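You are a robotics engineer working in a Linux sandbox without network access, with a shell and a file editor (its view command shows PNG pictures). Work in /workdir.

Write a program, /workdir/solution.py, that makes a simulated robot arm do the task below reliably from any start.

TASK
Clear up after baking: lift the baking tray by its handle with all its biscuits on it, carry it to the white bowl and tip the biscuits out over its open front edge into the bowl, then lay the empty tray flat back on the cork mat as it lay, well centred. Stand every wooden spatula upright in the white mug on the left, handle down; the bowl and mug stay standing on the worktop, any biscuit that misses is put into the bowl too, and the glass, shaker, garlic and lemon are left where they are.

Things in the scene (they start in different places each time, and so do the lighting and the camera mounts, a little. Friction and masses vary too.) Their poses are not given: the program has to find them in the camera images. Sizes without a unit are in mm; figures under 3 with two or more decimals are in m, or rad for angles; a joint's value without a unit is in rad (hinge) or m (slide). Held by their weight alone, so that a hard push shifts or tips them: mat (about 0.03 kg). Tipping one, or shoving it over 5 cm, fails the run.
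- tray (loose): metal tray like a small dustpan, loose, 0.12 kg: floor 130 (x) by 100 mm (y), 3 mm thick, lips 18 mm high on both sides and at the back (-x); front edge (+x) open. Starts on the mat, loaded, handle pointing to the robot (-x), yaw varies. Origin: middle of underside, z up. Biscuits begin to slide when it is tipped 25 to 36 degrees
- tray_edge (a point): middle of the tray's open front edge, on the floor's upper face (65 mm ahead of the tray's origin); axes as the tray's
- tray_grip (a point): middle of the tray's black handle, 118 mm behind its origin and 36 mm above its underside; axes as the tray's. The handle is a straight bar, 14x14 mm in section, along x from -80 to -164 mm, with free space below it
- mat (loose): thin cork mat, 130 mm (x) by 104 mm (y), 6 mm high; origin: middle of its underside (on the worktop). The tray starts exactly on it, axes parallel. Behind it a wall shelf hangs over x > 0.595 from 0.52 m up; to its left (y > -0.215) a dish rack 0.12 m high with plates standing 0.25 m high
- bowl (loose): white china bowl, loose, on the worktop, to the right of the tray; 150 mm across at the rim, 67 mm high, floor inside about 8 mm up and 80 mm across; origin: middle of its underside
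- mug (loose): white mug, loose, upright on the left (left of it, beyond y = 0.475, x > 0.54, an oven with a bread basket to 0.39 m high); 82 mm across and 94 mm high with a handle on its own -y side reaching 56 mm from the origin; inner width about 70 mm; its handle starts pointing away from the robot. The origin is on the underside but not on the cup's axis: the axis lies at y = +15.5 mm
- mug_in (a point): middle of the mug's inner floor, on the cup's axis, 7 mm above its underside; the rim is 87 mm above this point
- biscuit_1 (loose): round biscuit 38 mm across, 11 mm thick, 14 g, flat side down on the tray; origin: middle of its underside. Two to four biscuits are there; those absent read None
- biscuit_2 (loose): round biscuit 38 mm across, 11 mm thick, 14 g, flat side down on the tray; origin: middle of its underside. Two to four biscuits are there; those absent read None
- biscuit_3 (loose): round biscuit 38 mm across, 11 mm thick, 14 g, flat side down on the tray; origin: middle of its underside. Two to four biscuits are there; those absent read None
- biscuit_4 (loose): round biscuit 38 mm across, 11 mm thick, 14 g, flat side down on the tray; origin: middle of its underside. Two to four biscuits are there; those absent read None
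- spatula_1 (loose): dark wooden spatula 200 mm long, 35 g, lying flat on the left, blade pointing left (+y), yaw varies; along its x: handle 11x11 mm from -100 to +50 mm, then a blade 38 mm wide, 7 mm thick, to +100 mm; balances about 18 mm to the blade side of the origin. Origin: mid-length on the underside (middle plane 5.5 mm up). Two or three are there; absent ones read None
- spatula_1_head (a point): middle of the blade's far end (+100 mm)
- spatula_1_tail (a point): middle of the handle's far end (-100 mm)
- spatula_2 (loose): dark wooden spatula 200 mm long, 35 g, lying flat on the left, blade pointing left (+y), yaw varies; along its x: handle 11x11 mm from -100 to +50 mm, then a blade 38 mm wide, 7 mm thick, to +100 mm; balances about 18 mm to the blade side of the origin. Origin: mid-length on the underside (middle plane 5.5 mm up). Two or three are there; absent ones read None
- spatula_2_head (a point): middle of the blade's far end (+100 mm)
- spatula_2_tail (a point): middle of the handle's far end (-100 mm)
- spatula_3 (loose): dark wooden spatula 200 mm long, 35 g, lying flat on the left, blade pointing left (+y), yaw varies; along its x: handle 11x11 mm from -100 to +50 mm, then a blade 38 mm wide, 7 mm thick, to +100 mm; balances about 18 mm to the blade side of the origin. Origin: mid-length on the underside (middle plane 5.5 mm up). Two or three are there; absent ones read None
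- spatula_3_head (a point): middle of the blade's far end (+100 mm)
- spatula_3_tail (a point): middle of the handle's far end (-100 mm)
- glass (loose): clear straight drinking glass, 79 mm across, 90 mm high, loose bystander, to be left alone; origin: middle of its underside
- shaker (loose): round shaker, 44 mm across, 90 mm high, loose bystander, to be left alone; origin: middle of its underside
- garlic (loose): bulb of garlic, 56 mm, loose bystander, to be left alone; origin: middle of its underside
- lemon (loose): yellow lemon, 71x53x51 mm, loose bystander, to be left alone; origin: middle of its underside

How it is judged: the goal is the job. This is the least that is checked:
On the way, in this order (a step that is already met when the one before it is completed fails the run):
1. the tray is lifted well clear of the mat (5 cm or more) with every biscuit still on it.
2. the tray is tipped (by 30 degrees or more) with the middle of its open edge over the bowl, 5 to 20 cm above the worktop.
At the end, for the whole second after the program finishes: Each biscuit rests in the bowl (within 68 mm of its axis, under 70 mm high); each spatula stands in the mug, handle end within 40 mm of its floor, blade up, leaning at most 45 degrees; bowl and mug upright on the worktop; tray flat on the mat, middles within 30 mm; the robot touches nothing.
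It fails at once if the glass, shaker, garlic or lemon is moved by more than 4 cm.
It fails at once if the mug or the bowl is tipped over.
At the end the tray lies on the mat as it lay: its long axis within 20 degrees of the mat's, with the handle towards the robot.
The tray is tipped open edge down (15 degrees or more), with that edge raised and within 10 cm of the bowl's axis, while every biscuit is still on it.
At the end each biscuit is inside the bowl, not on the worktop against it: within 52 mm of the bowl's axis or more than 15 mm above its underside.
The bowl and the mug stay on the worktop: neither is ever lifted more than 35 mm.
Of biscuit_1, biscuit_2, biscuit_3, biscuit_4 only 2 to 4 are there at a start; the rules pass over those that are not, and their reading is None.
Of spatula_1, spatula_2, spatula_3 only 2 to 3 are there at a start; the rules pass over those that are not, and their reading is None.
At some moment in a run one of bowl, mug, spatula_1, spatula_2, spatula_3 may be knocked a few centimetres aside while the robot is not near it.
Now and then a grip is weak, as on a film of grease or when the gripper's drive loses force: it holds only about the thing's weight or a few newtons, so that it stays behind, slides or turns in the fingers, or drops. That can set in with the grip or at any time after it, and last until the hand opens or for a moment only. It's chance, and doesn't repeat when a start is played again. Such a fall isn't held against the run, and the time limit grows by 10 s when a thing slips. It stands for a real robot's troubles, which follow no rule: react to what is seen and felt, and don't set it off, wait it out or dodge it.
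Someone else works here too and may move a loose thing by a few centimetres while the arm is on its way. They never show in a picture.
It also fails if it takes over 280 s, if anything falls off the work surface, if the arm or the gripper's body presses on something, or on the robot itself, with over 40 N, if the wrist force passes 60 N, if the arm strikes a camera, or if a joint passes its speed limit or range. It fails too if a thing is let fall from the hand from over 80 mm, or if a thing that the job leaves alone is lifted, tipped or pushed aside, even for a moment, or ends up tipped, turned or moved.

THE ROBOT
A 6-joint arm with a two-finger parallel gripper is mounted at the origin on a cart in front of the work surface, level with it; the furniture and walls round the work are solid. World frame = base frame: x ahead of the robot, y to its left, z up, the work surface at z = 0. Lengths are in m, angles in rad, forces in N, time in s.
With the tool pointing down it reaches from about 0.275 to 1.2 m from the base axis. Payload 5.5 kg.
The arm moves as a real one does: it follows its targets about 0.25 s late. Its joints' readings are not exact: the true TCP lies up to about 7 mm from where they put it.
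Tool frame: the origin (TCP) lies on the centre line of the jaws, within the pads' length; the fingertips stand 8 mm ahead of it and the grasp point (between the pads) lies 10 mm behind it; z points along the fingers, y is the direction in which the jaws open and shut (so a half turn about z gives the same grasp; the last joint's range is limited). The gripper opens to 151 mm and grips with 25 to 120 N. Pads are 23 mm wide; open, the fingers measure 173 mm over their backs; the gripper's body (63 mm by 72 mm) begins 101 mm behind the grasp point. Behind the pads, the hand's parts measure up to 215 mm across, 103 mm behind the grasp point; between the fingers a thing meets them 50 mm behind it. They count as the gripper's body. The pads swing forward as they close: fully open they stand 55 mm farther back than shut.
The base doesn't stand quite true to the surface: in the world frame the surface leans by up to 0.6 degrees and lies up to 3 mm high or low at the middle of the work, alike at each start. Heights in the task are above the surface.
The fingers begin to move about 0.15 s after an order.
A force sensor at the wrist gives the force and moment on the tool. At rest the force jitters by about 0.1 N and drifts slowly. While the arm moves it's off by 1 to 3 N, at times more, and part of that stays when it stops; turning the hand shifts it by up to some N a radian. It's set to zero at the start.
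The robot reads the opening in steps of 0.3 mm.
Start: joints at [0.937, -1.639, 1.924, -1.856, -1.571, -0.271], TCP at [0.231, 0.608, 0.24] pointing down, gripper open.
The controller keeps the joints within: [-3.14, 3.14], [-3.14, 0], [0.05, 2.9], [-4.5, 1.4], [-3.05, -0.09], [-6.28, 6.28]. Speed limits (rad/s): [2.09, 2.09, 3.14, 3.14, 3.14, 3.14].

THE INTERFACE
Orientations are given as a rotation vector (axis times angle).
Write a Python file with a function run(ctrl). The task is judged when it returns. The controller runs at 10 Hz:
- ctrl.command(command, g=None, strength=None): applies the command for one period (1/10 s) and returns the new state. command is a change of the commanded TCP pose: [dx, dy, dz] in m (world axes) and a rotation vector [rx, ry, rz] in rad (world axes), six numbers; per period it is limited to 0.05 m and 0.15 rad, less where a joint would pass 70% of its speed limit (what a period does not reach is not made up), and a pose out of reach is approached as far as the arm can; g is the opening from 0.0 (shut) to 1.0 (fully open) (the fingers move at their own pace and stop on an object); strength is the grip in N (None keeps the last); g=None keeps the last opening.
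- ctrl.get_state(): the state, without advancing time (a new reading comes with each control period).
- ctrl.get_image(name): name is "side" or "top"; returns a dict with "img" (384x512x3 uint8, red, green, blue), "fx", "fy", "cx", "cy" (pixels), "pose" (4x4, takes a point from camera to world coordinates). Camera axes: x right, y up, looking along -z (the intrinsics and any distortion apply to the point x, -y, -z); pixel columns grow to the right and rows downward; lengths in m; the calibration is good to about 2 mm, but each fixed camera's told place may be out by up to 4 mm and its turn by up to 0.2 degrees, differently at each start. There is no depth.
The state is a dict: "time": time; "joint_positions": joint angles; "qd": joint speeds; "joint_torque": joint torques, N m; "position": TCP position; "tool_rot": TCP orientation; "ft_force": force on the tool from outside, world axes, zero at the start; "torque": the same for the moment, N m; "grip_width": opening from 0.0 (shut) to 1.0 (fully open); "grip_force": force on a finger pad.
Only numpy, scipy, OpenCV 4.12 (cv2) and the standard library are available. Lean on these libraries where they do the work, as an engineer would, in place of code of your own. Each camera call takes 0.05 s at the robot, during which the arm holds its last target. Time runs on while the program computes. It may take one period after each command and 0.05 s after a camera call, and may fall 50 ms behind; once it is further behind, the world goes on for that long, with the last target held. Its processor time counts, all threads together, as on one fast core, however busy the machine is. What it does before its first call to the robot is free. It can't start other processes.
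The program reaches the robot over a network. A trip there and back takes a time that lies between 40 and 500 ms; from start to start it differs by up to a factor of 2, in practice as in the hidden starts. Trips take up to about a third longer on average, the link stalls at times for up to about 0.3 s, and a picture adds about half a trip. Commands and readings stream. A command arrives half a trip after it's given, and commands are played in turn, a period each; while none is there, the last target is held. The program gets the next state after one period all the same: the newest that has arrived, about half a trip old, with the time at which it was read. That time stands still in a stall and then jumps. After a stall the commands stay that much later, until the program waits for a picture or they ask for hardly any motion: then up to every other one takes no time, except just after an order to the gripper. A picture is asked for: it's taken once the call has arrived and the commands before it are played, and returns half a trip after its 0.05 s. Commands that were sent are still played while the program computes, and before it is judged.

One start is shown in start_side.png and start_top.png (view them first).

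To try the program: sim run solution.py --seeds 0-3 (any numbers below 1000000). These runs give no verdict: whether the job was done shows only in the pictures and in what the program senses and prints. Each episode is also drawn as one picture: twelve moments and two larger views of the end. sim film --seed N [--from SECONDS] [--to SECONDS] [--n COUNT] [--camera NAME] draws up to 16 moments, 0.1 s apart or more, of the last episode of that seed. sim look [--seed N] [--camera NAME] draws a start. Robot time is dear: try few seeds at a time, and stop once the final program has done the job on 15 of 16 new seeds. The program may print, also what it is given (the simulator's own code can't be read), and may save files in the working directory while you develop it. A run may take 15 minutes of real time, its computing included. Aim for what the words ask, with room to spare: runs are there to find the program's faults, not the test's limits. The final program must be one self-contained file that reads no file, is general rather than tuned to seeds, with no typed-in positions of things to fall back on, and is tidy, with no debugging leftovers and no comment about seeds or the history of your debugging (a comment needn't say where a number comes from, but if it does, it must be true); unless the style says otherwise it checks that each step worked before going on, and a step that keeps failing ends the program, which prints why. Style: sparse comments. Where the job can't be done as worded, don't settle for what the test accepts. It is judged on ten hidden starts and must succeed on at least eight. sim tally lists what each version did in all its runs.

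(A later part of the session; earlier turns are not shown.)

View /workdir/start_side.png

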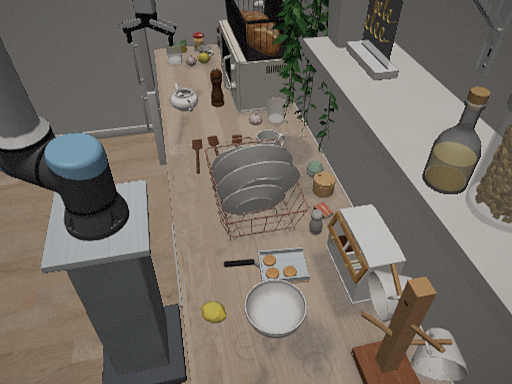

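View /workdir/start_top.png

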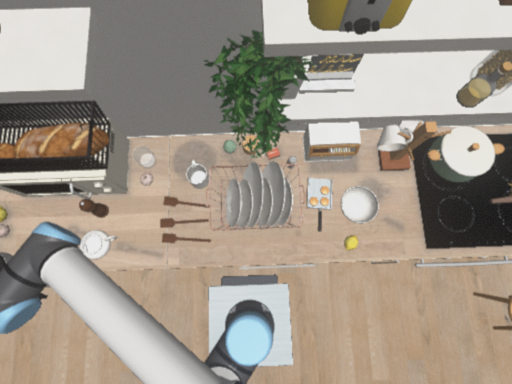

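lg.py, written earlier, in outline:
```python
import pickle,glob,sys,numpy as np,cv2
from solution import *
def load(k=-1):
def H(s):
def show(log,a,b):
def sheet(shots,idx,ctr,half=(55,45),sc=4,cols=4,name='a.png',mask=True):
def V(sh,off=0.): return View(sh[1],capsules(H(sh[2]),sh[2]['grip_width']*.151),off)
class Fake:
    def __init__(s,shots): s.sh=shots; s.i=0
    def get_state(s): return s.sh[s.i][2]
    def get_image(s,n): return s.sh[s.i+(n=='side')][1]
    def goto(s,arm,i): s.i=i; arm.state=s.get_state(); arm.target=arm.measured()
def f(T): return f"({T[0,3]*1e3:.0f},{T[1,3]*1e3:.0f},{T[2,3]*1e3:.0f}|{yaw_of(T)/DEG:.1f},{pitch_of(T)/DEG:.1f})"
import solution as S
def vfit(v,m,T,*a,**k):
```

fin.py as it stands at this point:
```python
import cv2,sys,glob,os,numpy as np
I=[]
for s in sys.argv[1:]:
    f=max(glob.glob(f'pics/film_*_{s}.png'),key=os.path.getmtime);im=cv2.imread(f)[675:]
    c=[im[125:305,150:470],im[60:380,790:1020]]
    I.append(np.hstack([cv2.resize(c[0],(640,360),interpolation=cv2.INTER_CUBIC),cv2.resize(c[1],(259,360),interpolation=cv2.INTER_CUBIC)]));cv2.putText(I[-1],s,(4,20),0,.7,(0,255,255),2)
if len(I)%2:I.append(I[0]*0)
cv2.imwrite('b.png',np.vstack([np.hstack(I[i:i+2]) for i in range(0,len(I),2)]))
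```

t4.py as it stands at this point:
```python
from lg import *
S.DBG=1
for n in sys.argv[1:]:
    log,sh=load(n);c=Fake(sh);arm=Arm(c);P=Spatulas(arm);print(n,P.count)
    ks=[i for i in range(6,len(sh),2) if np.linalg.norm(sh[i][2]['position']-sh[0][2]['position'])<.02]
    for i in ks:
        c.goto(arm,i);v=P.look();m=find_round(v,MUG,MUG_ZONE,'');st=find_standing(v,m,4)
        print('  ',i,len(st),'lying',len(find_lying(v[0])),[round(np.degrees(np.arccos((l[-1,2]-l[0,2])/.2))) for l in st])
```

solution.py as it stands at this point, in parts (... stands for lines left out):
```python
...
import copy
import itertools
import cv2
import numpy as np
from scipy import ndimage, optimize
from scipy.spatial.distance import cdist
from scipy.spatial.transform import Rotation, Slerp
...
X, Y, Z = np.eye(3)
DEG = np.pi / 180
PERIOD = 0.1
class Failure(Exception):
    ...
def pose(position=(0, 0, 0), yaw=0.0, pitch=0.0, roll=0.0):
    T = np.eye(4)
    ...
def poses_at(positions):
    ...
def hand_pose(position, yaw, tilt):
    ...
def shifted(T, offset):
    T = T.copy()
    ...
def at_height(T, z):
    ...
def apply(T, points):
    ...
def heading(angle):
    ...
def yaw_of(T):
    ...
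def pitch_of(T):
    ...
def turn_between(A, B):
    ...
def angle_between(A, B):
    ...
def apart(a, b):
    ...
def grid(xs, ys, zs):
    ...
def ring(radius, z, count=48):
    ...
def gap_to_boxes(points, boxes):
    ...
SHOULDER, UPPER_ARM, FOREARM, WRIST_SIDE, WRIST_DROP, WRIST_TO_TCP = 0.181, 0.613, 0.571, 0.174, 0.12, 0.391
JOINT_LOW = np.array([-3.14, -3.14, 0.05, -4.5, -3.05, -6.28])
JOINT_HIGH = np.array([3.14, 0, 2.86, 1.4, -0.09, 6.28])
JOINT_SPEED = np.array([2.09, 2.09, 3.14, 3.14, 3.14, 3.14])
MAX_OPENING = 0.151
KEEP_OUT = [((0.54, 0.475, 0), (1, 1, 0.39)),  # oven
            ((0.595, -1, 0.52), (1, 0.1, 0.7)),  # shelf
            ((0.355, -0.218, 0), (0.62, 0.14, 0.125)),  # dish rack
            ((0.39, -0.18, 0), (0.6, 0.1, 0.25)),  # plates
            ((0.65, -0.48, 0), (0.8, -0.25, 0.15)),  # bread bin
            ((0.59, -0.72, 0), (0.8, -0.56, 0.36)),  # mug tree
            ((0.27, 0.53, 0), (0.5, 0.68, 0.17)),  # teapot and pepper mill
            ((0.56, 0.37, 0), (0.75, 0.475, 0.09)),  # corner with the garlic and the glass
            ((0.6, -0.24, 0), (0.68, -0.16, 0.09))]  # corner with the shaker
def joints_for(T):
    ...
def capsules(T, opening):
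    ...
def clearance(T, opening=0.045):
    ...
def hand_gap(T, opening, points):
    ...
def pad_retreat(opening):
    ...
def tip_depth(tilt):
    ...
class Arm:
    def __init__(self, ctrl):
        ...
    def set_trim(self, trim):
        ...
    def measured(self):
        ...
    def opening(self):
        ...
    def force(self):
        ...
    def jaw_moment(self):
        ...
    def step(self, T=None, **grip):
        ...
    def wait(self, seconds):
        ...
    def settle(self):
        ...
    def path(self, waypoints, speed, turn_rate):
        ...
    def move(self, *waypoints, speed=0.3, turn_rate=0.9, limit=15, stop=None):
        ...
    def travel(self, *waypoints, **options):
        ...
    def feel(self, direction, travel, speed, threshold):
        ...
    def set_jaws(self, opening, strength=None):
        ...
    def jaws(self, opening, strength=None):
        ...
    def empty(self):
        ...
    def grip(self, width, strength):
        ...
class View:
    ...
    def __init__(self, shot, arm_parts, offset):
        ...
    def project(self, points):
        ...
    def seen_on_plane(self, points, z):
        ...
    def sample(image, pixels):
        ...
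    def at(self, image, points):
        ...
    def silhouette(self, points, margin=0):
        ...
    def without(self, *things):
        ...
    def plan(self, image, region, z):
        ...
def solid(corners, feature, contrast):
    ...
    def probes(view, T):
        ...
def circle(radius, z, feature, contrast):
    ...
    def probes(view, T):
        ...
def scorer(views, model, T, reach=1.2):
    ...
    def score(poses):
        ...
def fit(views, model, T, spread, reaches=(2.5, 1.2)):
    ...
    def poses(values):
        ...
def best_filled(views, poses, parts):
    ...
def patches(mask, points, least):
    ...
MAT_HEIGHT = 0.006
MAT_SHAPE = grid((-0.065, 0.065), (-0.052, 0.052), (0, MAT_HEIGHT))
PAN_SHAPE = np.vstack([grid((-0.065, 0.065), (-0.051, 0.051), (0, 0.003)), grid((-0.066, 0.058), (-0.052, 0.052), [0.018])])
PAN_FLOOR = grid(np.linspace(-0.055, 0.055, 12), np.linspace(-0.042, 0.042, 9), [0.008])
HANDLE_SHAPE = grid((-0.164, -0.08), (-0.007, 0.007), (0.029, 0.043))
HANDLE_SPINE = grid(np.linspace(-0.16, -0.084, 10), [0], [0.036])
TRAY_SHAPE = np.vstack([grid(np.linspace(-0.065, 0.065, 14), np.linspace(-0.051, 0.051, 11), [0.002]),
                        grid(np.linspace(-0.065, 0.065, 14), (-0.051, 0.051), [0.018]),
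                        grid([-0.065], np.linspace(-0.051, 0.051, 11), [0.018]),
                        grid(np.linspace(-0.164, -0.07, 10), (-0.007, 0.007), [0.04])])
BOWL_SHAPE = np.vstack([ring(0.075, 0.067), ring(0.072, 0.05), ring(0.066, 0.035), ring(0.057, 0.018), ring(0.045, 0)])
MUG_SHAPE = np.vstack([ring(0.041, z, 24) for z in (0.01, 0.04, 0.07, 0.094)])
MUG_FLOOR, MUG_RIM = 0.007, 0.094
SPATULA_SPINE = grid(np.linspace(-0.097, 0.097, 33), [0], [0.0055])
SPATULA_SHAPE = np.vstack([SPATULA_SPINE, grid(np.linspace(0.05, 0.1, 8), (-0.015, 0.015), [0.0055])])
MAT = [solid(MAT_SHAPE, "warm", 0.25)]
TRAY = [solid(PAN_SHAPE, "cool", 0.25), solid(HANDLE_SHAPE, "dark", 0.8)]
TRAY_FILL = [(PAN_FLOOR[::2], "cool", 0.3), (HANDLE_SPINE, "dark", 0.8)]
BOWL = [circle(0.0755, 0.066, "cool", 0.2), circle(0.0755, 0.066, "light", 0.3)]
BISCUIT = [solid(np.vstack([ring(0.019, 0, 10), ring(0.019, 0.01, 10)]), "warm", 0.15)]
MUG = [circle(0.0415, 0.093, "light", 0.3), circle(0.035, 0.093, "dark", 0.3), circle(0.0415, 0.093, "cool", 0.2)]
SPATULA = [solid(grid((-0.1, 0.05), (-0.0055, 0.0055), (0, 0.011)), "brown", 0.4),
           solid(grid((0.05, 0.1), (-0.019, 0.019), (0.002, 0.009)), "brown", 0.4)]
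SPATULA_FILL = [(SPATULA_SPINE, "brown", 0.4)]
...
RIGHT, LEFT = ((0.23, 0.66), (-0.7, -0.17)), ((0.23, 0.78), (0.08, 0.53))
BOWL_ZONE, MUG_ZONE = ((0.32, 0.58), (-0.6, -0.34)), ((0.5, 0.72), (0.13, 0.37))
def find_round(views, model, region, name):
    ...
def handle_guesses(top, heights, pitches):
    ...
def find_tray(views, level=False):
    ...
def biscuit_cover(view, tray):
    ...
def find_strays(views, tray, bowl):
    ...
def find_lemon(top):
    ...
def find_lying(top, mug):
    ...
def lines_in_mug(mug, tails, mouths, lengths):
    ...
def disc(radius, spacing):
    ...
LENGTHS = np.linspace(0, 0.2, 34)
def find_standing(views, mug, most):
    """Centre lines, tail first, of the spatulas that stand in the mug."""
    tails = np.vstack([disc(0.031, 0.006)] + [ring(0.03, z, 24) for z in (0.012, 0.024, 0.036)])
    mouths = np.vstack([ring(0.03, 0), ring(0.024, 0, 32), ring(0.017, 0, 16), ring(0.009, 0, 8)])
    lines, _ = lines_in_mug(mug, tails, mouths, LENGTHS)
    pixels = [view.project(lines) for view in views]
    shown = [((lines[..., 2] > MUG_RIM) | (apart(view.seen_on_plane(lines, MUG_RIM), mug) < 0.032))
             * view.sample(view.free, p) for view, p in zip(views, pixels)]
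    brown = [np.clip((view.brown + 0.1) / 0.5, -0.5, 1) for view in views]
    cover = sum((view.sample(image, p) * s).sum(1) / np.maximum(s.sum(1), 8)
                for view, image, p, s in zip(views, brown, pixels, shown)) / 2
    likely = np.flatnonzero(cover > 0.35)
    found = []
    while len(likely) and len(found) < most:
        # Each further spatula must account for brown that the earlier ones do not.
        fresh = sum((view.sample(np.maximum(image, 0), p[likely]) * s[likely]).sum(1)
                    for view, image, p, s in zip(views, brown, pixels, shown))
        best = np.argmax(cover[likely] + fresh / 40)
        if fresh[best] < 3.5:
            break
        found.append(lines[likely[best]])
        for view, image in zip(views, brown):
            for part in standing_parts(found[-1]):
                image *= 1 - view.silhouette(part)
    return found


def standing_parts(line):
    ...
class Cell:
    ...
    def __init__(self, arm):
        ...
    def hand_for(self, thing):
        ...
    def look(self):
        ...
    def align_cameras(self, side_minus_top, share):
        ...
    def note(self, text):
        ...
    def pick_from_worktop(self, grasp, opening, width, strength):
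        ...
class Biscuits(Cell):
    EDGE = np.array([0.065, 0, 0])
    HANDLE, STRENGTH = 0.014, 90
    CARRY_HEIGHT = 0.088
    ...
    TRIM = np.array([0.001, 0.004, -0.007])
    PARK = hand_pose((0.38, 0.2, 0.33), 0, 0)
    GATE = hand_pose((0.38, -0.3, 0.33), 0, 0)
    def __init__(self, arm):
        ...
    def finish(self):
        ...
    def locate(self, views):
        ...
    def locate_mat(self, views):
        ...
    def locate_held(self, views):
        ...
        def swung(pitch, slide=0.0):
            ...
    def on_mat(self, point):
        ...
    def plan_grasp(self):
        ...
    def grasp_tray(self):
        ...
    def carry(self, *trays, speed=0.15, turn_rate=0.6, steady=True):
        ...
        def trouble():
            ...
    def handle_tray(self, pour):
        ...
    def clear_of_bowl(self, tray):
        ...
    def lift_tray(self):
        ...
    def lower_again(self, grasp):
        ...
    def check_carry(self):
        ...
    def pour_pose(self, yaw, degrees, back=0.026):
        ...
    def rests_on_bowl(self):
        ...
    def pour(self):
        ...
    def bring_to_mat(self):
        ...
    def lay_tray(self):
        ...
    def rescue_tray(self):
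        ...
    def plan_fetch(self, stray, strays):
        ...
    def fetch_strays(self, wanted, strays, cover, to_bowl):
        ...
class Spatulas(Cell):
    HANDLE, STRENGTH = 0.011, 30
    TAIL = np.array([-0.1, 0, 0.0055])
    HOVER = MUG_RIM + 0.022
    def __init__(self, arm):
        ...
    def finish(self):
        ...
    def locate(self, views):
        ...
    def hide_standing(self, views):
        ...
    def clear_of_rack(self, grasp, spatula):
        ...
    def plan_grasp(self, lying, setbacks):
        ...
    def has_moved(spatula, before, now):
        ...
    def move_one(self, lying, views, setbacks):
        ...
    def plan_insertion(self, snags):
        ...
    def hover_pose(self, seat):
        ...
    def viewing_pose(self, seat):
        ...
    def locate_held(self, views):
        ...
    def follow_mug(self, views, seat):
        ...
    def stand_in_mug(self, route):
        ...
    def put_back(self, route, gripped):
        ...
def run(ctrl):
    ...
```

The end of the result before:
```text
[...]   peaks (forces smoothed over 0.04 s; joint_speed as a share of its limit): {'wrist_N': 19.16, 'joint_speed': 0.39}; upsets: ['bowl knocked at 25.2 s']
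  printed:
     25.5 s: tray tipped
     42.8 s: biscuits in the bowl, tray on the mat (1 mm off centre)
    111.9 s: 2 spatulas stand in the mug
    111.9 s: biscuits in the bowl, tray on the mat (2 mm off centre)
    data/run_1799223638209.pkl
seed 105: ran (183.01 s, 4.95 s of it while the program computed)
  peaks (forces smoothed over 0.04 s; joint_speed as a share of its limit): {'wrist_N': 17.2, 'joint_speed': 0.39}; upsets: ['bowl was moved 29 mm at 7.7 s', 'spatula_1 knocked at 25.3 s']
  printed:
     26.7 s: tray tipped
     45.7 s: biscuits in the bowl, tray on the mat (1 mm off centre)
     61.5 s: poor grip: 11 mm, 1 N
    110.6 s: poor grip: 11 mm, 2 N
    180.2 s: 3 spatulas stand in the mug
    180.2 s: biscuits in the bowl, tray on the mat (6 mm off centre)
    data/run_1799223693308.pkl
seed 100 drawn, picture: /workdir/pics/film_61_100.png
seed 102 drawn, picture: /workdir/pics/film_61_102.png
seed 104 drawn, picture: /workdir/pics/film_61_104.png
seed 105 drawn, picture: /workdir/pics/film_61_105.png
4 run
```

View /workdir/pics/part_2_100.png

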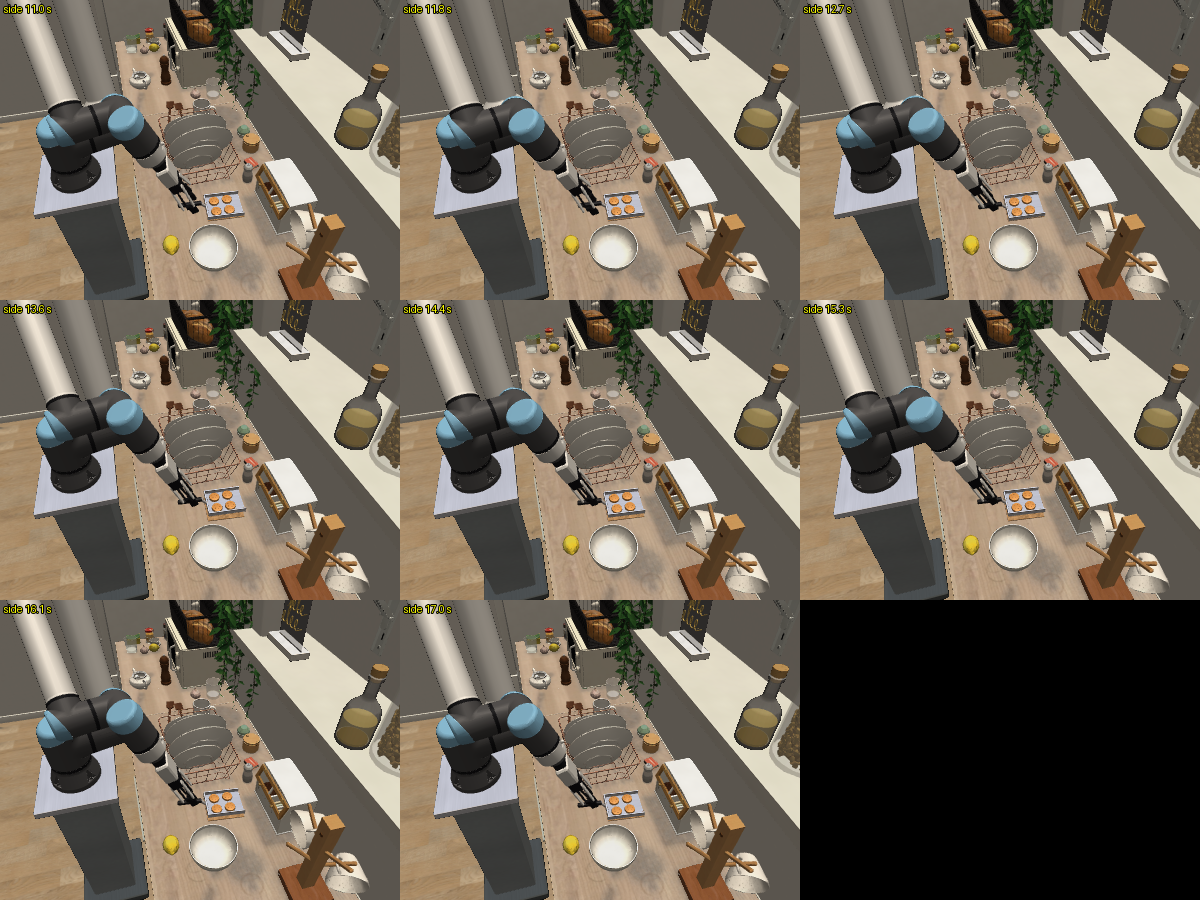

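```bash
cd /workdir; python3 -c "
from lg import *
n='data/run_1799223693308.pkl';log,sh=load(n);show(log,60.5,61.7);show(log,109.8,110.7);fits(n,['TRAY','MAT','SPATULA'])
for n in sorted(glob.glob('data/run_17992236*')):
    log,sh=load(n);print([(round(s['time'],1),round(np.linalg.norm(s['ft_force']))) for d,g,s in log if np.linalg.norm(s['ft_force'])>12])
"; cp solution.py keep.py; sed -i 's/^        if fresh\[best\] < 3.5:/        print("    ",round(cover[likely[best]],2),round(fresh[best],1),len(likely))\n&/' solution.py; sed -i 's/find_lying(v\[0\])/P.locate.__func__ and find_lying(v[0],m)/; /S.DBG/d' t4.py; python3 t4.py data/run_17992236* data/run_17992212* data/run_17992213* | cut -c1-60; cp keep.py solution.py; python3 fin.py 100 102 104 105
```

View /workdir/b.png

```text
60.51 [408.7 277.4  18.3] [408.7 277.4  17.8] [ 0.5 -0.3 -0.7] [155.4  16.8  -2. ] 41.9 0 
60.60 [408.7 277.4  18.3] [408.7 277.4  18. ] [ 0.3 -0.3 -0.5] [155.4  16.5  -2.2] 41.9 0 0.0
60.69 [408.7 277.4  18.3] [408.7 277.4  18.2] [ 0.2 -0.4 -0.7] [155.5  16.6  -1.4] 41.9 0 
60.80 [408.7 277.4  18.3] [408.7 277.4  18.2] [ 0.2 -0.4 -0.6] [155.7  16.4  -0.8] 39.4 0 
60.89 [408.7 277.4  18.3] [408.7 277.4  18.3] [ 0.3 -0.5 -0.9] [155.   16.7  -2.5] 25.1 0 
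60.98 [408.7 277.4  18.3] [408.8 277.4  18.3] [-0.3  0.6  3.7] [109.6  43.6 -19. ] 10.3 5 
61.09 [408.7 277.4  18.3] [408.9 277.6  18.5] [-2.6  1.2  6.2] [ 77.1  91.8 -46.4] 7.5 30 
61.20 [408.7 277.4  18.3] [408.9 277.6  18.5] [-0.1  0.7  1.8] [141.8  19.3  -0.4] 7.3 31 
61.30 [408.7 277.4  18.3] [408.7 277.4  18.3] [ 0.1 -0.1 -0.7] [155.6  18.3  -1.9] 10.9 1 
61.41 [408.7 277.4  18.3] [408.7 277.4  18.3] [-0.1 -0.  -0.5] [155.2  16.2  -0.3] 10.9 1 
61.48 [408.7 277.4  18.3] [408.7 277.4  18.3] [-0.  -0.  -0.5] [155.8  16.9   0.5] 10.9 1 
61.61 [408.7 277.4  18.3] [408.7 277.4  18.3] [ 0.1  0.  -0.6] [156.3  16.3  -0.4] 10.9 1 0.27814569536423844
61.69 [408.7 277.4  18.3] [408.7 277.4  18.3] [-0.  -0.2 -0.5] [156.8  16.3  -0.6] 10.9 1 
109.83 [408.9 258.8  18.3] [408.9 258.8  18.2] [ 0.4  0.1 -0.5] [155.6  18.4  -2.7] 41.9 0 
109.92 [408.9 258.8  18.3] [408.9 258.8  18.2] [ 0.5  0.2 -0.5] [156.1  18.   -1.9] 40.5 0 
110.03 [408.9 258.8  18.3] [408.9 258.8  18.3] [ 0.3  0.  -0.4] [155.9  16.9  -1.9] 23.7 0 
110.12 [408.9 258.8  18.3] [408.9 258.8  18.3] [-2.8  4.5 11.6] [ 77.1  90.  -47.8] 9.2 16 
110.22 [408.9 258.8  18.3] [409.1 258.9  18.5] [-2.1  1.6  6.2] [ 84.6  89.3 -47.2] 7.5 30 
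110.32 [408.9 258.8  18.3] [409.1 258.9  18.5] [0.2 0.  0.6] [147.3  16.8  -3.4] 7.3 31 
110.42 [408.9 258.8  18.3] [409.  258.8  18.4] [ 0.3  0.1 -0.8] [161.1  18.4  -2. ] 10.6 5 
110.52 [408.9 258.8  18.3] [408.9 258.8  18.3] [ 0.3  0.1 -0.2] [156.1  16.5  -2.1] 10.9 2 
110.62 [408.9 258.8  18.3] [408.9 258.8  18.3] [ 0.3  0.1 -0.2] [156.4  16.3  -1.6] 10.9 2 
0.0 img0 TRAY 1 (507,-289,6|0.1,-0.0) -> (508,-292,6|-0.7,-0.0) 0.73
0.0 img0 TRAY 1 (508,-292,6|-0.7,-0.0) -> (506,-296,6|0.5,-0.0) 0.79
0.0 img2 SPATULA 1 (341,277,0|86.0,-0.0) -> (341,280,0|86.0,-0.0) 0.76
0.0 img2 SPATULA 1 (414,254,0|84.0,-0.0) -> (414,258,0|83.5,-0.0) 0.78
0.0 img2 SPATULA 1 (490,290,0|92.0,-0.0) -> (491,293,0|93.0,-0.0) 0.75
0.0 img4 TRAY 2 (506,-291,6|0.1,-0.0) -> (507,-294,6|0.3,-0.0) 0.75
0.0 img4 MAT 2 (506,-298,0|-0.7,-0.0) -> (503,-296,0|0.1,-0.0) 0.42
8.1 img6 TRAY 2 (507,-294,6|0.3,-0.0) -> (507,-294,6|0.5,-0.0) 0.71
14.9 img8 TRAY 2 (507,-294,35|0.3,0.0) -> (508,-292,32|0.3,0.0) 0.78
14.9 img8 MAT 2 (502,-284,0|0.3,-0.0) -> (505,-291,0|-0.5,-0.0) 0.6
19.4 img10 TRAY 2 (416,-386,88|-49.9,0.0) -> (414,-385,86|-49.9,0.0) 0.6
19.4 img10 TRAY 2 (412,-381,71|-49.9,9.0) -> (414,-385,87|-49.9,-0.1) 0.6
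19.4 img10 TRAY 2 (417,-387,93|-49.9,-3.0) -> (414,-385,87|-49.9,-0.3) 0.6
19.4 img10 MAT 2 (507,-294,0|0.3,-0.0) -> (505,-295,0|0.4,-0.0) 0.72
26.7 img12 TRAY 2 (429,-402,125|-50.0,46.0) -> (430,-403,122|-50.0,46.0) 0.55
26.7 img12 TRAY 2 (418,-389,118|-50.0,55.0) -> (430,-402,121|-50.0,47.0) 0.55
26.7 img12 TRAY 2 (418,-389,118|-50.0,55.0) -> (430,-402,121|-50.0,47.0) 0.55
29.7 img14 TRAY 2 (416,-387,98|-50.0,0.1) -> (415,-385,97|-50.0,0.1) 0.62
29.7 img14 TRAY 2 (412,-382,81|-50.0,9.1) -> (415,-385,98|-50.0,0.9) 0.62
29.7 img14 TRAY 2 (418,-388,104|-50.0,-2.9) -> (415,-385,98|-50.0,0.3) 0.62
29.7 img14 MAT 2 (505,-295,0|0.4,-0.0) -> (505,-295,0|0.1,-0.0) 0.72
34.5 img16 TRAY 2 (505,-294,31|0.0,0.0) -> (507,-294,31|0.0,0.0) 0.79
45.7 img18 TRAY 2 (502,-293,6|0.2,-0.0) -> (504,-295,6|0.8,-0.0) 0.74
45.7 img18 MAT 2 (505,-250,0|0.1,-0.0) -> (504,-248,0|-0.7,-0.0) 0.17
48.9 img20 SPATULA 1 (339,274,0|86.0,-0.0) -> (340,279,0|86.1,-0.0) 0.76
48.9 img20 SPATULA 1 (411,254,0|96.0,-0.0) -> (411,258,0|95.8,-0.0) 0.76
48.9 img20 SPATULA 1 (462,301,0|96.0,-0.0) -> (461,304,0|96.2,-0.0) 0.76
65.2 img24 SPATULA 1 (339,274,0|86.0,-0.0) -> (340,279,0|86.2,-0.0) 0.76
65.2 img24 SPATULA 1 (409,254,0|96.0,-0.0) -> (409,258,0|96.1,-0.0) 0.77
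65.2 img24 SPATULA 1 (461,301,0|96.0,-0.0) -> (461,304,0|96.2,-0.0) 0.77
82.0 img28 SPATULA 2 (625,268,214|-17.9,-81.7) -> (627,270,212|-33.4,-81.7) 0.85
97.7 img32 SPATULA 1 (409,253,0|96.0,-0.0) -> (409,259,0|96.2,-0.0) 0.76
97.7 img32 SPATULA 1 (462,301,0|96.0,-0.0) -> (461,305,0|96.3,-0.0) 0.76
114.4 img36 SPATULA 1 (407,254,0|96.0,-0.0) -> (407,258,0|96.5,-0.0) 0.76
114.4 img36 SPATULA 1 (461,301,0|96.0,-0.0) -> (461,304,0|96.2,-0.0) 0.76
131.6 img40 SPATULA 2 (593,267,218|-25.8,-78.3) -> (594,268,211|-35.5,-78.1) 0.89
148.1 img44 SPATULA 1 (462,301,0|96.0,-0.0) -> (461,305,0|96.2,-0.0) 0.76
165.2 img48 SPATULA 2 (602,325,217|11.5,-76.7) -> (605,330,210|4.6,-77.7) 0.82
180.2 img54 TRAY 2 (507,-299,6|4.0,-0.0) -> (508,-300,6|4.6,-0.0) 0.74
180.2 img54 MAT 2 (500,-285,0|0.1,-0.0) -> (502,-292,0|3.1,-0.0) 0.34
[(12.6, 12), (12.7, 12), (89.7, 13), (89.8, 19)]
[(56.5, 17), (58.2, 19), (89.7, 19)]
[(55.7, 15), (87.8, 13), (104.1, 13)]
[(59.4, 16), (75.6, 14), (75.6, 14), (92.0, 14), (92.1, 17), (110.1, 13), (125.1, 16), (126.7, 17), (142.2, 15), (158.8, 13), (160.4, 16)]
data/run_1799223625695.pkl 2
   20 0 lying 2 []
     0.56 30.2 99
     0.56 0.0 99
   28 1 lying 1 [31]
     0.6 30.6 536
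     0.58 17.6 536
     0.6 0.0 536
   36 2 lying 0 [34, 24]
     0.58 31.5 608
     0.59 18.3 608
     0.59 0.0 608
   38 2 lying 0 [31, 27]
data/run_1799223638209.pkl 2
   20 0 lying 2 []
     0.72 39.3 153
     0.73 0.0 153
   28 1 lying 1 [31]
     0.74 39.1 1114
     0.66 29.4 1114
     0.74 0.0 1114
   36 2 lying 0 [34, 21]
     0.71 39.3 1128
     0.69 27.6 1128
     0.74 0.0 1128
   38 2 lying 0 [31, 14]
data/run_1799223670720.pkl 2
   20 0 lying 2 []
     0.7 36.1 255
     0.71 0.0 255
   28 1 lying 1 [36]
     0.73 36.7 1157
     0.72 15.3 1157
     0.72 7.0 1157
     0.73 0.0 1157
   36 3 lying 0 [31, 29, 32]
     0.73 36.7 1101
     0.72 15.3 1101
     0.72 1.9 1101
   38 2 lying 0 [31, 27]
data/run_1799223693308.pkl 3
   20 0 lying 3 []
   24 0 lying 3 []
     0.75 42.4 282
     0.75 0.0 282
   32 1 lying 2 [24]
     0.78 44.5 291
     0.78 0.0 291
   36 1 lying 2 [24]
     0.89 45.3 1083
     0.73 25.1 1083
     0.87 1.9 1083
   44 2 lying 1 [21, 24]
     0.82 49.2 2043
     0.89 40.6 2043
     0.84 20.6 2043
     0.89 0.0 2043
   52 3 lying 1 [47, 29, 27]
     0.89 49.8 2031
     0.8 41.5 2031
     0.85 21.0 2031
     0.89 0.0 2031
   54 3 lying 0 [42, 34, 25]
data/run_1799221252889.pkl 2
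   22 0 lying 2 []
   26 0 lying 2 []
     0.76 40.2 172
     0.76 0.0 172
   34 1 lying 1 [33]
     0.79 41.9 405
     0.77 21.6 405
     0.84 0.0 405
   40 2 lying 0 [30, 31]
data/run_1799221260128.pkl 2
   22 0 lying 2 []
     0.68 36.6 203
     0.68 0.0 203
   28 1 lying 1 [34]
     0.72 37.2 1144
     0.7 27.5 1144
     0.73 0.0 1144
   34 2 lying 0 [34, 30]
     0.73 37.7 1174
     0.61 31.8 1174
     0.73 0.0 1174
   36 2 lying 0 [34, 37]
data/run_1799221271755.pkl 3
   22 0 lying 3 []
     0.83 44.4 350
     0.83 0.0 350
   28 1 lying 2 [25]
     0.77 41.5 1698
     0.76 32.6 1698
     0.79 0.0 1698
   34 2 lying 1 [25, 29]
     0.83 46.7 1982
     0.7 31.7 1982
     0.74 26.2 1982
     0.84 0.6 1982
   42 3 lying 0 [21, 20, 32]
     0.83 46.7 1983
     0.59 34.6 1983
     0.74 25.4 1983
     0.85 0.0 1983
   44 3 lying 0 [21, 25, 32]
data/run_1799221344594.pkl 3
   22 0 lying 3 []
     0.82 43.5 369
     0.82 0.0 369
   28 1 lying 2 [30]
     0.81 41.5 915
     0.8 10.2 915
     0.81 0.0 915
   34 2 lying 1 [34, 31]
     0.82 47.4 2056
     0.81 40.3 2056
     0.78 8.6 2056
     0.83 0.0 2056
   40 3 lying 0 [23, 32, 25]
```

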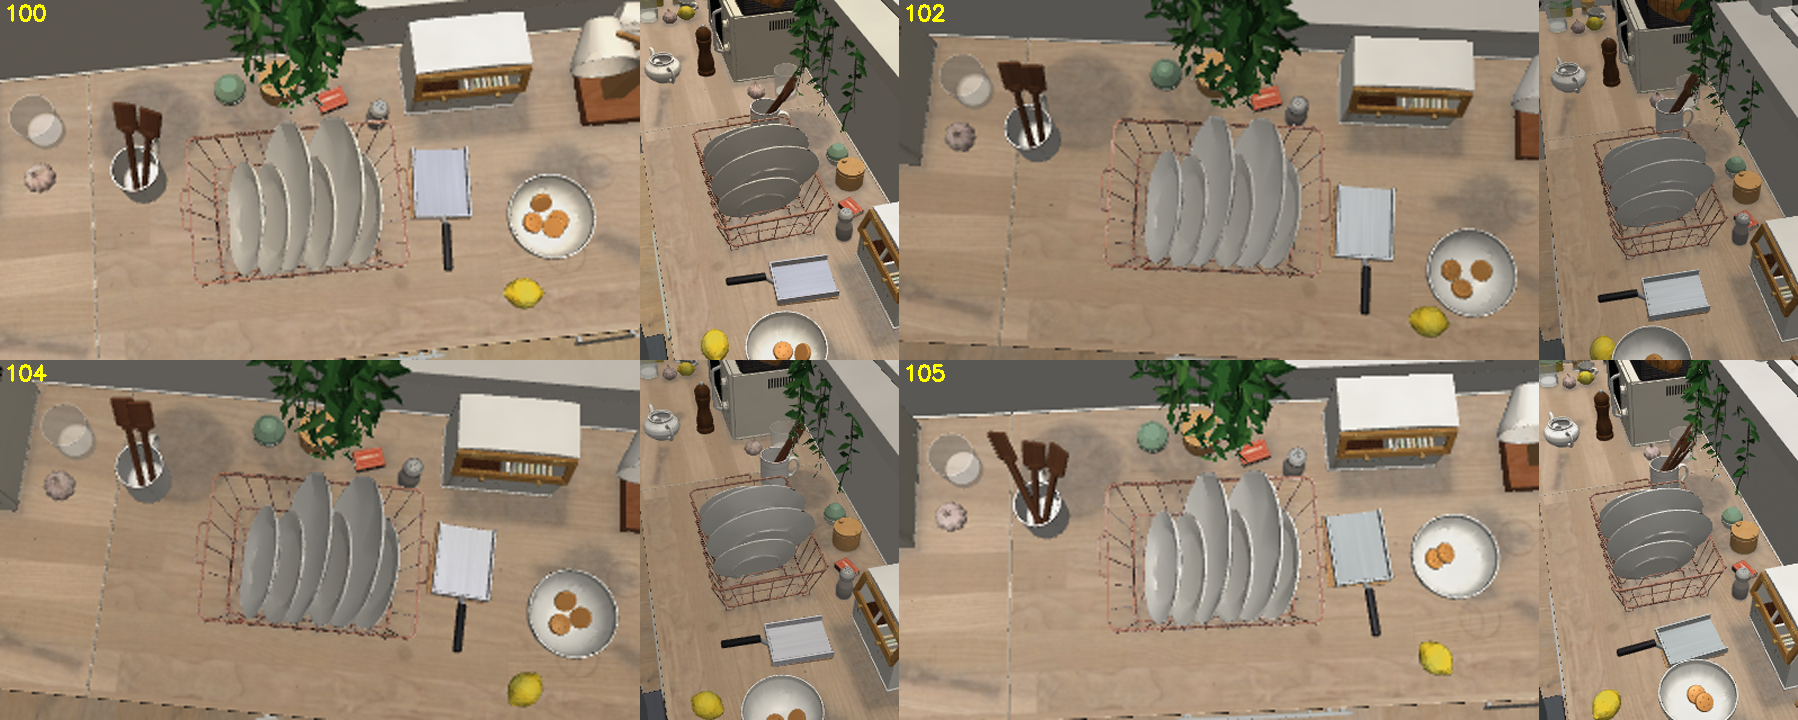

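```bash
cd /workdir; cat > t7.py <<'E'
from lg import *
I=[]
for n in sys.argv[1:]:
    log,sh=load(n);c=Fake(sh);arm=Arm(c);P=Spatulas(arm)
    ks=[i for i in range(6,len(sh),2) if np.linalg.norm(sh[i][2]['position']-sh[0][2]['position'])<.02][-2:]
    for i in ks:
        c.goto(arm,i);v=P.look();P.locate(v)
        print(n[-10:],i,[((l[0]-P.mug)*1e3,(l[-1]-P.mug)*1e3,round(np.degrees(np.arccos((l[-1,2]-l[0,2])/.2)))) for l in P.standing])
    for j in(0,1):
        u=v[j].project(P.mug+(.03,0,.11));sc=7;im=cv2.resize(sh[i+j][1]['img'],None,fx=sc,fy=sc,interpolation=cv2.INTER_CUBIC)
        for l in P.standing:
            for p in v[j].project(l[::3]): cv2.circle(im,tuple(((p+.5)*sc).astype(int).tolist()),2,(0,255,0),-1)
        for p in v[j].project(P.mug+ring(.038,.094,16)): cv2.circle(im,tuple(((p+.5)*sc).astype(int).tolist()),2,(255,0,0),-1)
        I.append(cv2.getRectSubPix(im,(440,440),tuple(map(float,u*sc))))
    F=pickle.load(open(n.replace('run_','fit_'),'rb'))
    for t,i,m,nv,A,B,sc in F:
        if m=='SPATULA' and nv==2:
            hold=np.linalg.inv(H(sh[i-1][2]))@B
            s=[s for d,g,s in log if s['time']>t and g and g>.2][0];T=H(s)@hold
            print('   release',round(s['time']),'tail',(apply(T,P.TAIL)-P.mug)*1e3,'axis',T[:3,0]*100,'tilt',round(np.degrees(np.arccos(-H(s)[2,2]))))
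while len(I)%4:I.append(I[0]*0)
cv2.imwrite('a.png',np.vstack([np.hstack(I[i:i+4]) for i in range(0,len(I),4)])[...,::-1])
E
python3 t7.py data/run_17992236* data/run_1799221271755.pkl data/run_1799221344594.pkl; python3 -c "
from lg import *
n='data/run_1799223693308.pkl';log,sh=load(n);show(log,171,176.5)"
```

View /workdir/a.png

```text
625695.pkl 36 [(array([-30.,   6.,   7.]), array([ 80.4,  16.5, 173.4]), 34), (array([-12., -12.,   7.]), array([ 68. , -18.3, 190.2]), 24)]
625695.pkl 38 [(array([-24.,   6.,   7.]), array([ 78. ,  16.8, 178.7]), 31), (array([-18., -18.,   7.]), array([ 72.2, -11.8, 185.4]), 27)]
   release 74 tail [-11.6  18.8  -2.9] axis [26.7  0.1 96.4] tilt 46
   release 106 tail [-10.8  -9.8  17.1] axis [22.5 -4.4 97.3] tilt 60
638209.pkl 36 [(array([-30.,   0.,   7.]), array([ 79.9,  21.9, 172.7]), 34), (array([ -6., -12.,   7.]), array([ 66.3, -10.9, 193.5]), 21)]
638209.pkl 38 [(array([-24.,   6.,   7.]), array([ 78. ,  16.8, 178.7]), 31), (array([ 6., -6.,  7.]), array([ 54.3, -18.2, 200.7]), 14)]
   release 74 tail [-12.5  15.9   5.2] axis [26.7  0.1 96.4] tilt 47
   release 107 tail [-11.7 -15.8   8. ] axis [18.2  4.6 98.2] tilt 52
670720.pkl 36 [(array([-29. ,  -7.8,  31. ]), array([ 63.1, -50.9, 203.3]), 31), (array([-18.,  12.,   7.]), array([ 77.9,  -4.2, 181.8]), 29)]
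670720.pkl 38 [(array([-29. ,  -7.8,  31. ]), array([ 63.1, -50.9, 203.3]), 31), (array([-12.,  12.,   7.]), array([ 74.3, -12.7, 185.7]), 27)]
   release 72 tail [ 4.8 15.3  7.2] axis [13.8 -4.5 98.9] tilt 58
   release 104 tail [-13.8 -13.6  12.7] axis [18.1 -8.9 97.9] tilt 48
693308.pkl 52 [(array([-30.,   0.,  43.]), array([106. ,  56.3, 178.4]), 47), (array([-30.,   6.,   7.]), array([ 48.8, -50.6, 181.9]), 29), (array([-12.,  18.,   7.]), array([ 73.6, -10.9, 185.4]), 27)]
693308.pkl 54 [(array([-30.,   0.,  31.]), array([ 96.8,  43.1, 179.5]), 42), (array([-30.,   0.,  31.]), array([ 61.7, -62.2, 197.5]), 34), (array([-6., 18.,  7.]), array([ 69.1, -19.6, 188.5]), 25)]
   release 92 tail [ 1.7 17.1  6.6] axis [13.8 -4.5 98.9] tilt 52
   release 142 tail [-14.3 -14.6   4.9] axis [18.2 -8.8 97.9] tilt 48
   release 175 tail [-11.9  15.5  20.2] axis [22.5  4.6 97.3] tilt 50
271755.pkl 42 [(array([ 0., 18.,  7.]), array([ 64. , -12.3, 194.1]), 21), (array([-24., -12.,   7.]), array([ 27.8,  33.3, 194.8]), 20), (array([-26., -15.,  19.]), array([ 80.3, -29. , 187.9]), 32)]
271755.pkl 44 [(array([ 0., 18.,  7.]), array([ 64. , -12.3, 194.1]), 21), (array([-30.,   0.,  19.]), array([ 42.7,  41.2, 200.7]), 25), (array([-26., -15.,  19.]), array([ 80.3, -29. , 187.9]), 32)]
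   release 71 tail [-10.6  18.8   9.9] axis [26.8  0.2 96.3] tilt 46
   release 104 tail [-10.  -12.3   5.3] axis [26.7  0.1 96.4] tilt 46
   release 144 tail [-14.9  10.    8.9] axis [20.4 11.5 97.2] tilt 54
   release 144 tail [-11.8  20.4   7. ] axis [18.   4.4 98.3] tilt 54
344594.pkl 34 [(array([-30.,   6.,   7.]), array([ 83.2,   2.1, 171.8]), 34), (array([-24., -18.,   7.]), array([ 78. ,  -5.1, 178.6]), 31)]
344594.pkl 40 [(array([-12.,  12.,   7.]), array([ 63.9,  25.3, 191.5]), 23), (array([-24.,   6.,   7.]), array([ 81.3,  -5.7, 176.6]), 32), (array([-12., -18.,   7.]), array([ 70.9,  -4.4, 188.5]), 25)]
   release 74 tail [-4.2 22.2  5.2] axis [26.8  0.2 96.3] tilt 58
   release 108 tail [-8.3 -6.2 10.2] axis [22.6  0.1 97.4] tilt 52
   release 142 tail [-1.1 24.4 -1.9] axis [13.9 -4.4 98.9] tilt 52
171.02 [598.2 284.8 169.3] [600.4 285.3 178.9] [ 0.1 -0.3 -0.7] [141.7 214.8  -1.3] 7.3 30 
171.12 [597.7 284.7 166.9] [599.9 285.2 176.5] [ 0.5 -0.2 -0.1] [141.4 216.   -1.2] 7.3 30 
171.22 [597.1 284.6 164.4] [599.3 285.1 174.1] [ 0.2 -0.5 -0.3] [140.9 216.4  -1.3] 7.3 30 
171.32 [596.7 284.5 162.5] [598.8 284.9 171.6] [-0.1 -0.1 -0.1] [140.7 215.7  -1.6] 7.3 30 
171.40 [596.7 284.5 162.5] [598.3 284.9 169.6] [ 0.1 -0.8  0.1] [139.8 215.8  -1. ] 7.3 30 
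171.49 [596.7 284.5 162.5] [597.8 284.8 167.4] [ 0.1 -0.4 -1. ] [139.6 216.2  -2.1] 7.3 30 
171.62 [596.7 284.5 162.5] [597.2 284.6 164.8] [-0.4  0.1 -1.2] [138.3 216.1  -5. ] 7.3 30 
171.72 [596.7 284.5 162.5] [596.9 284.5 163.6] [-0.  -0.4 -1. ] [138.6 217.   -4.6] 7.3 30 
171.81 [596.7 284.5 162.5] [596.8 284.5 163. ] [ 0.2 -0.3 -0.8] [136.7 217.7  -4.4] 7.3 30 
171.93 [596.7 284.5 162.5] [596.7 284.5 162.7] [ 0.4 -0.3 -0.5] [135.3 217.1  -4.4] 7.3 30 
172.03 [596.7 284.5 162.5] [596.7 284.5 162.6] [ 0.1 -0.2 -0.3] [134.8 216.3  -4.8] 7.3 30 
172.12 [596.4 284.5 161.5] [596.7 284.5 162.5] [-0.  -0.3 -0.3] [134.  215.9  -4.2] 7.3 30 
172.22 [596.2 284.4 160.5] [596.7 284.5 162.5] [ 0.2 -0.1 -0.2] [134.4 216.2  -4.5] 7.3 30 
172.31 [596.  284.4 159.6] [596.6 284.5 162.4] [ 0.   0.  -0.2] [133.6 215.8  -4. ] 7.3 30 
172.43 [595.8 284.4 158.6] [596.5 284.5 161.8] [0.1 0.1 0.2] [132.9 216.2  -4.4] 7.3 30 
172.51 [595.5 284.3 157.6] [596.4 284.5 161.3] [ 0.  -0.  -0.3] [133.  216.4  -5.5] 7.3 30 
172.62 [595.3 284.3 156.6] [596.2 284.4 160.4] [ 0.1 -0.1 -0.3] [132.3 216.3  -5.6] 7.3 30 
172.71 [595.1 284.2 155.7] [596.  284.4 159.5] [ 0.1 -0.1 -0. ] [132.1 217.   -6.5] 7.3 30 
172.82 [594.9 284.2 154.7] [595.8 284.3 158.5] [ 0.3 -0.  -0.4] [130.8 218.5  -6.3] 7.3 30 
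172.93 [594.6 284.1 153.7] [595.5 284.3 157.5] [ 0.1 -0.1 -0.2] [130.6 216.6  -7.7] 7.3 30 
173.01 [594.4 284.1 152.7] [595.3 284.2 156.7] [-0.3  0.  -0.3] [130.3 217.2  -7.9] 7.3 30 
173.11 [594.2 284.  151.8] [595.1 284.2 155.7] [-0.4 -0.3 -0.3] [130.1 216.   -7.7] 7.3 30 
173.22 [594.  284.  150.8] [594.9 284.2 154.7] [-0.2 -0.3  0.4] [128.2 217.1  -8.2] 7.3 30 
173.32 [593.8 283.9 149.8] [594.6 284.1 153.7] [-0.3 -0.6  0. ] [127.8 216.1  -9.2] 7.3 30 
173.43 [593.5 283.9 148.9] [594.4 284.1 152.6] [-0.1 -0.4 -0.1] [127.3 216.6  -9.3] 7.3 30 
173.53 [593.3 283.9 147.9] [594.2 284.  151.6] [-0.5 -0.3 -0.3] [127.9 217.  -10.4] 7.3 30 
173.62 [593.1 283.8 146.9] [594.  284.  150.8] [-0.5 -0.3 -0.4] [127.7 217.  -10.7] 7.3 30 
173.72 [592.9 283.8 145.9] [593.7 283.9 149.7] [-0.7 -0.4  0.1] [127.2 214.9 -11.7] 7.3 30 
173.82 [592.6 283.7 145. ] [593.5 283.9 148.8] [-0.3 -0.2 -0. ] [126.  217.3 -11.2] 7.3 30 
173.92 [592.4 283.7 144. ] [593.3 283.8 147.8] [-0.1 -0.9 -0.2] [126.6 217.1 -11.6] 7.3 30 
174.01 [592.2 283.6 143. ] [593.1 283.8 147. ] [-0.3 -1.  -0.3] [127.  217.7 -11.6] 7.3 30 
174.12 [592.  283.6 142. ] [592.9 283.8 145.9] [ 0.1 -0.6  0.6] [114.3 193.8  -7.8] 7.3 30 
174.21 [591.7 283.5 141.1] [592.8 283.7 145.2] [ 0.3 -0.5  2.1] [ 91.3 150.3  -0.6] 7.3 30 
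174.26 [593.5 283.9 148.8] [592.7 283.7 144.9] [ 0.7 -0.5  3.1] [ 77.3 120.5   3.9] 7.3 30 
174.43 [593.5 283.9 148.8] [592.7 283.7 143.7] [ 1.3 -0.2  6.4] [23.2  6.  26.2] 7.3 31 
174.52 [593.5 283.9 148.8] [592.6 283.7 143.6] [0.6 0.  4.1] [60.3 80.5 13.1] 7.3 30 
174.61 [592.9 283.8 146.2] [592.6 283.7 144.7] [-1.1 -0.4 -0.8] [137.4 236.7 -15.4] 7.3 30 
174.72 [592.9 283.8 146.2] [593.  283.8 146.6] [-0.6 -0.9 -0.3] [140.2 226.2 -10.4] 7.3 30 0.26490066225165565
174.82 [592.9 283.8 146.2] [593.2 283.8 147.5] [-0.6 -0.7 -0.4] [140.  222.   -8.2] 7.3 30 
174.92 [592.9 283.8 146.2] [593.2 283.8 147.3] [-0.6 -0.7 -0.1] [134.9 213.4  -7.3] 7.3 30 
175.01 [592.9 283.8 146.2] [593.1 283.8 146.8] [ 0.  -0.8 -0.4] [135.9 204.7  -1.6] 16.2 0 
175.11 [592.9 283.8 146.2] [593.  283.8 146.5] [-0.1 -0.5 -0.5] [135.3 204.5  -2.4] 32.4 0 
175.22 [592.9 283.8 146.2] [593.  283.8 146.4] [-0.  -0.5 -0.6] [135.9 205.4  -2.5] 39.9 0 
175.32 [592.9 283.8 146.2] [592.9 283.8 146.3] [-0.1 -0.4 -0.5] [134.5 204.3  -2.1] 39.9 0 
175.42 [592.9 283.8 146.2] [593.  283.8 146.3] [-0.3 -0.4 -0.4] [135.3 204.2  -2.4] 39.9 0 
175.51 [592.9 283.8 146.2] [592.9 283.8 146.3] [-0.2 -0.5 -0.4] [135.2 205.4  -3. ] 39.9 0 
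175.61 [591.  285.  148.1] [592.9 283.8 146.3] [-0.1 -0.4 -0.4] [134.8 204.8  -2.3] 39.9 0 
175.72 [587.1 287.5 152. ] [592.9 283.8 146.2] [-0.2 -0.4 -0.3] [135.  204.3  -2.5] 39.9 0 
175.82 [581.3 291.3 157.8] [592.8 283.9 146.4] [ 0.  -0.6 -0.6] [136.1 205.   -2.2] 39.9 0 
175.92 [573.6 296.3 165.5] [591.8 284.5 147.3] [-0.3 -0.5 -0.3] [134.5 204.1  -2.4] 39.9 0 
176.02 [564.6 302.1 174.5] [589.5 285.9 149.5] [ 0.9 -0.5 -0.7] [132.8 207.   -2. ] 39.9 0 
176.10 [557.5 306.7 181.5] [586.5 287.9 152.5] [ 0.6 -0.9 -0.9] [132.9 206.   -2.1] 39.9 0 
176.20 [552.4 310.  186.7] [581.2 291.5 157.8] [ 0.3  0.3 -0.6] [134.2 205.9  -2. ] 39.9 0 
176.32 [549.1 312.1 189.9] [573.3 296.8 165.8] [0.5 0.5 0.3] [135.  205.8  -2.3] 39.9 0 
176.42 [547.9 312.9 191.2] [566.2 301.5 173. ] [ 0.5 -0.2 -0.3] [135.1 207.   -1.6] 39.9 0
```

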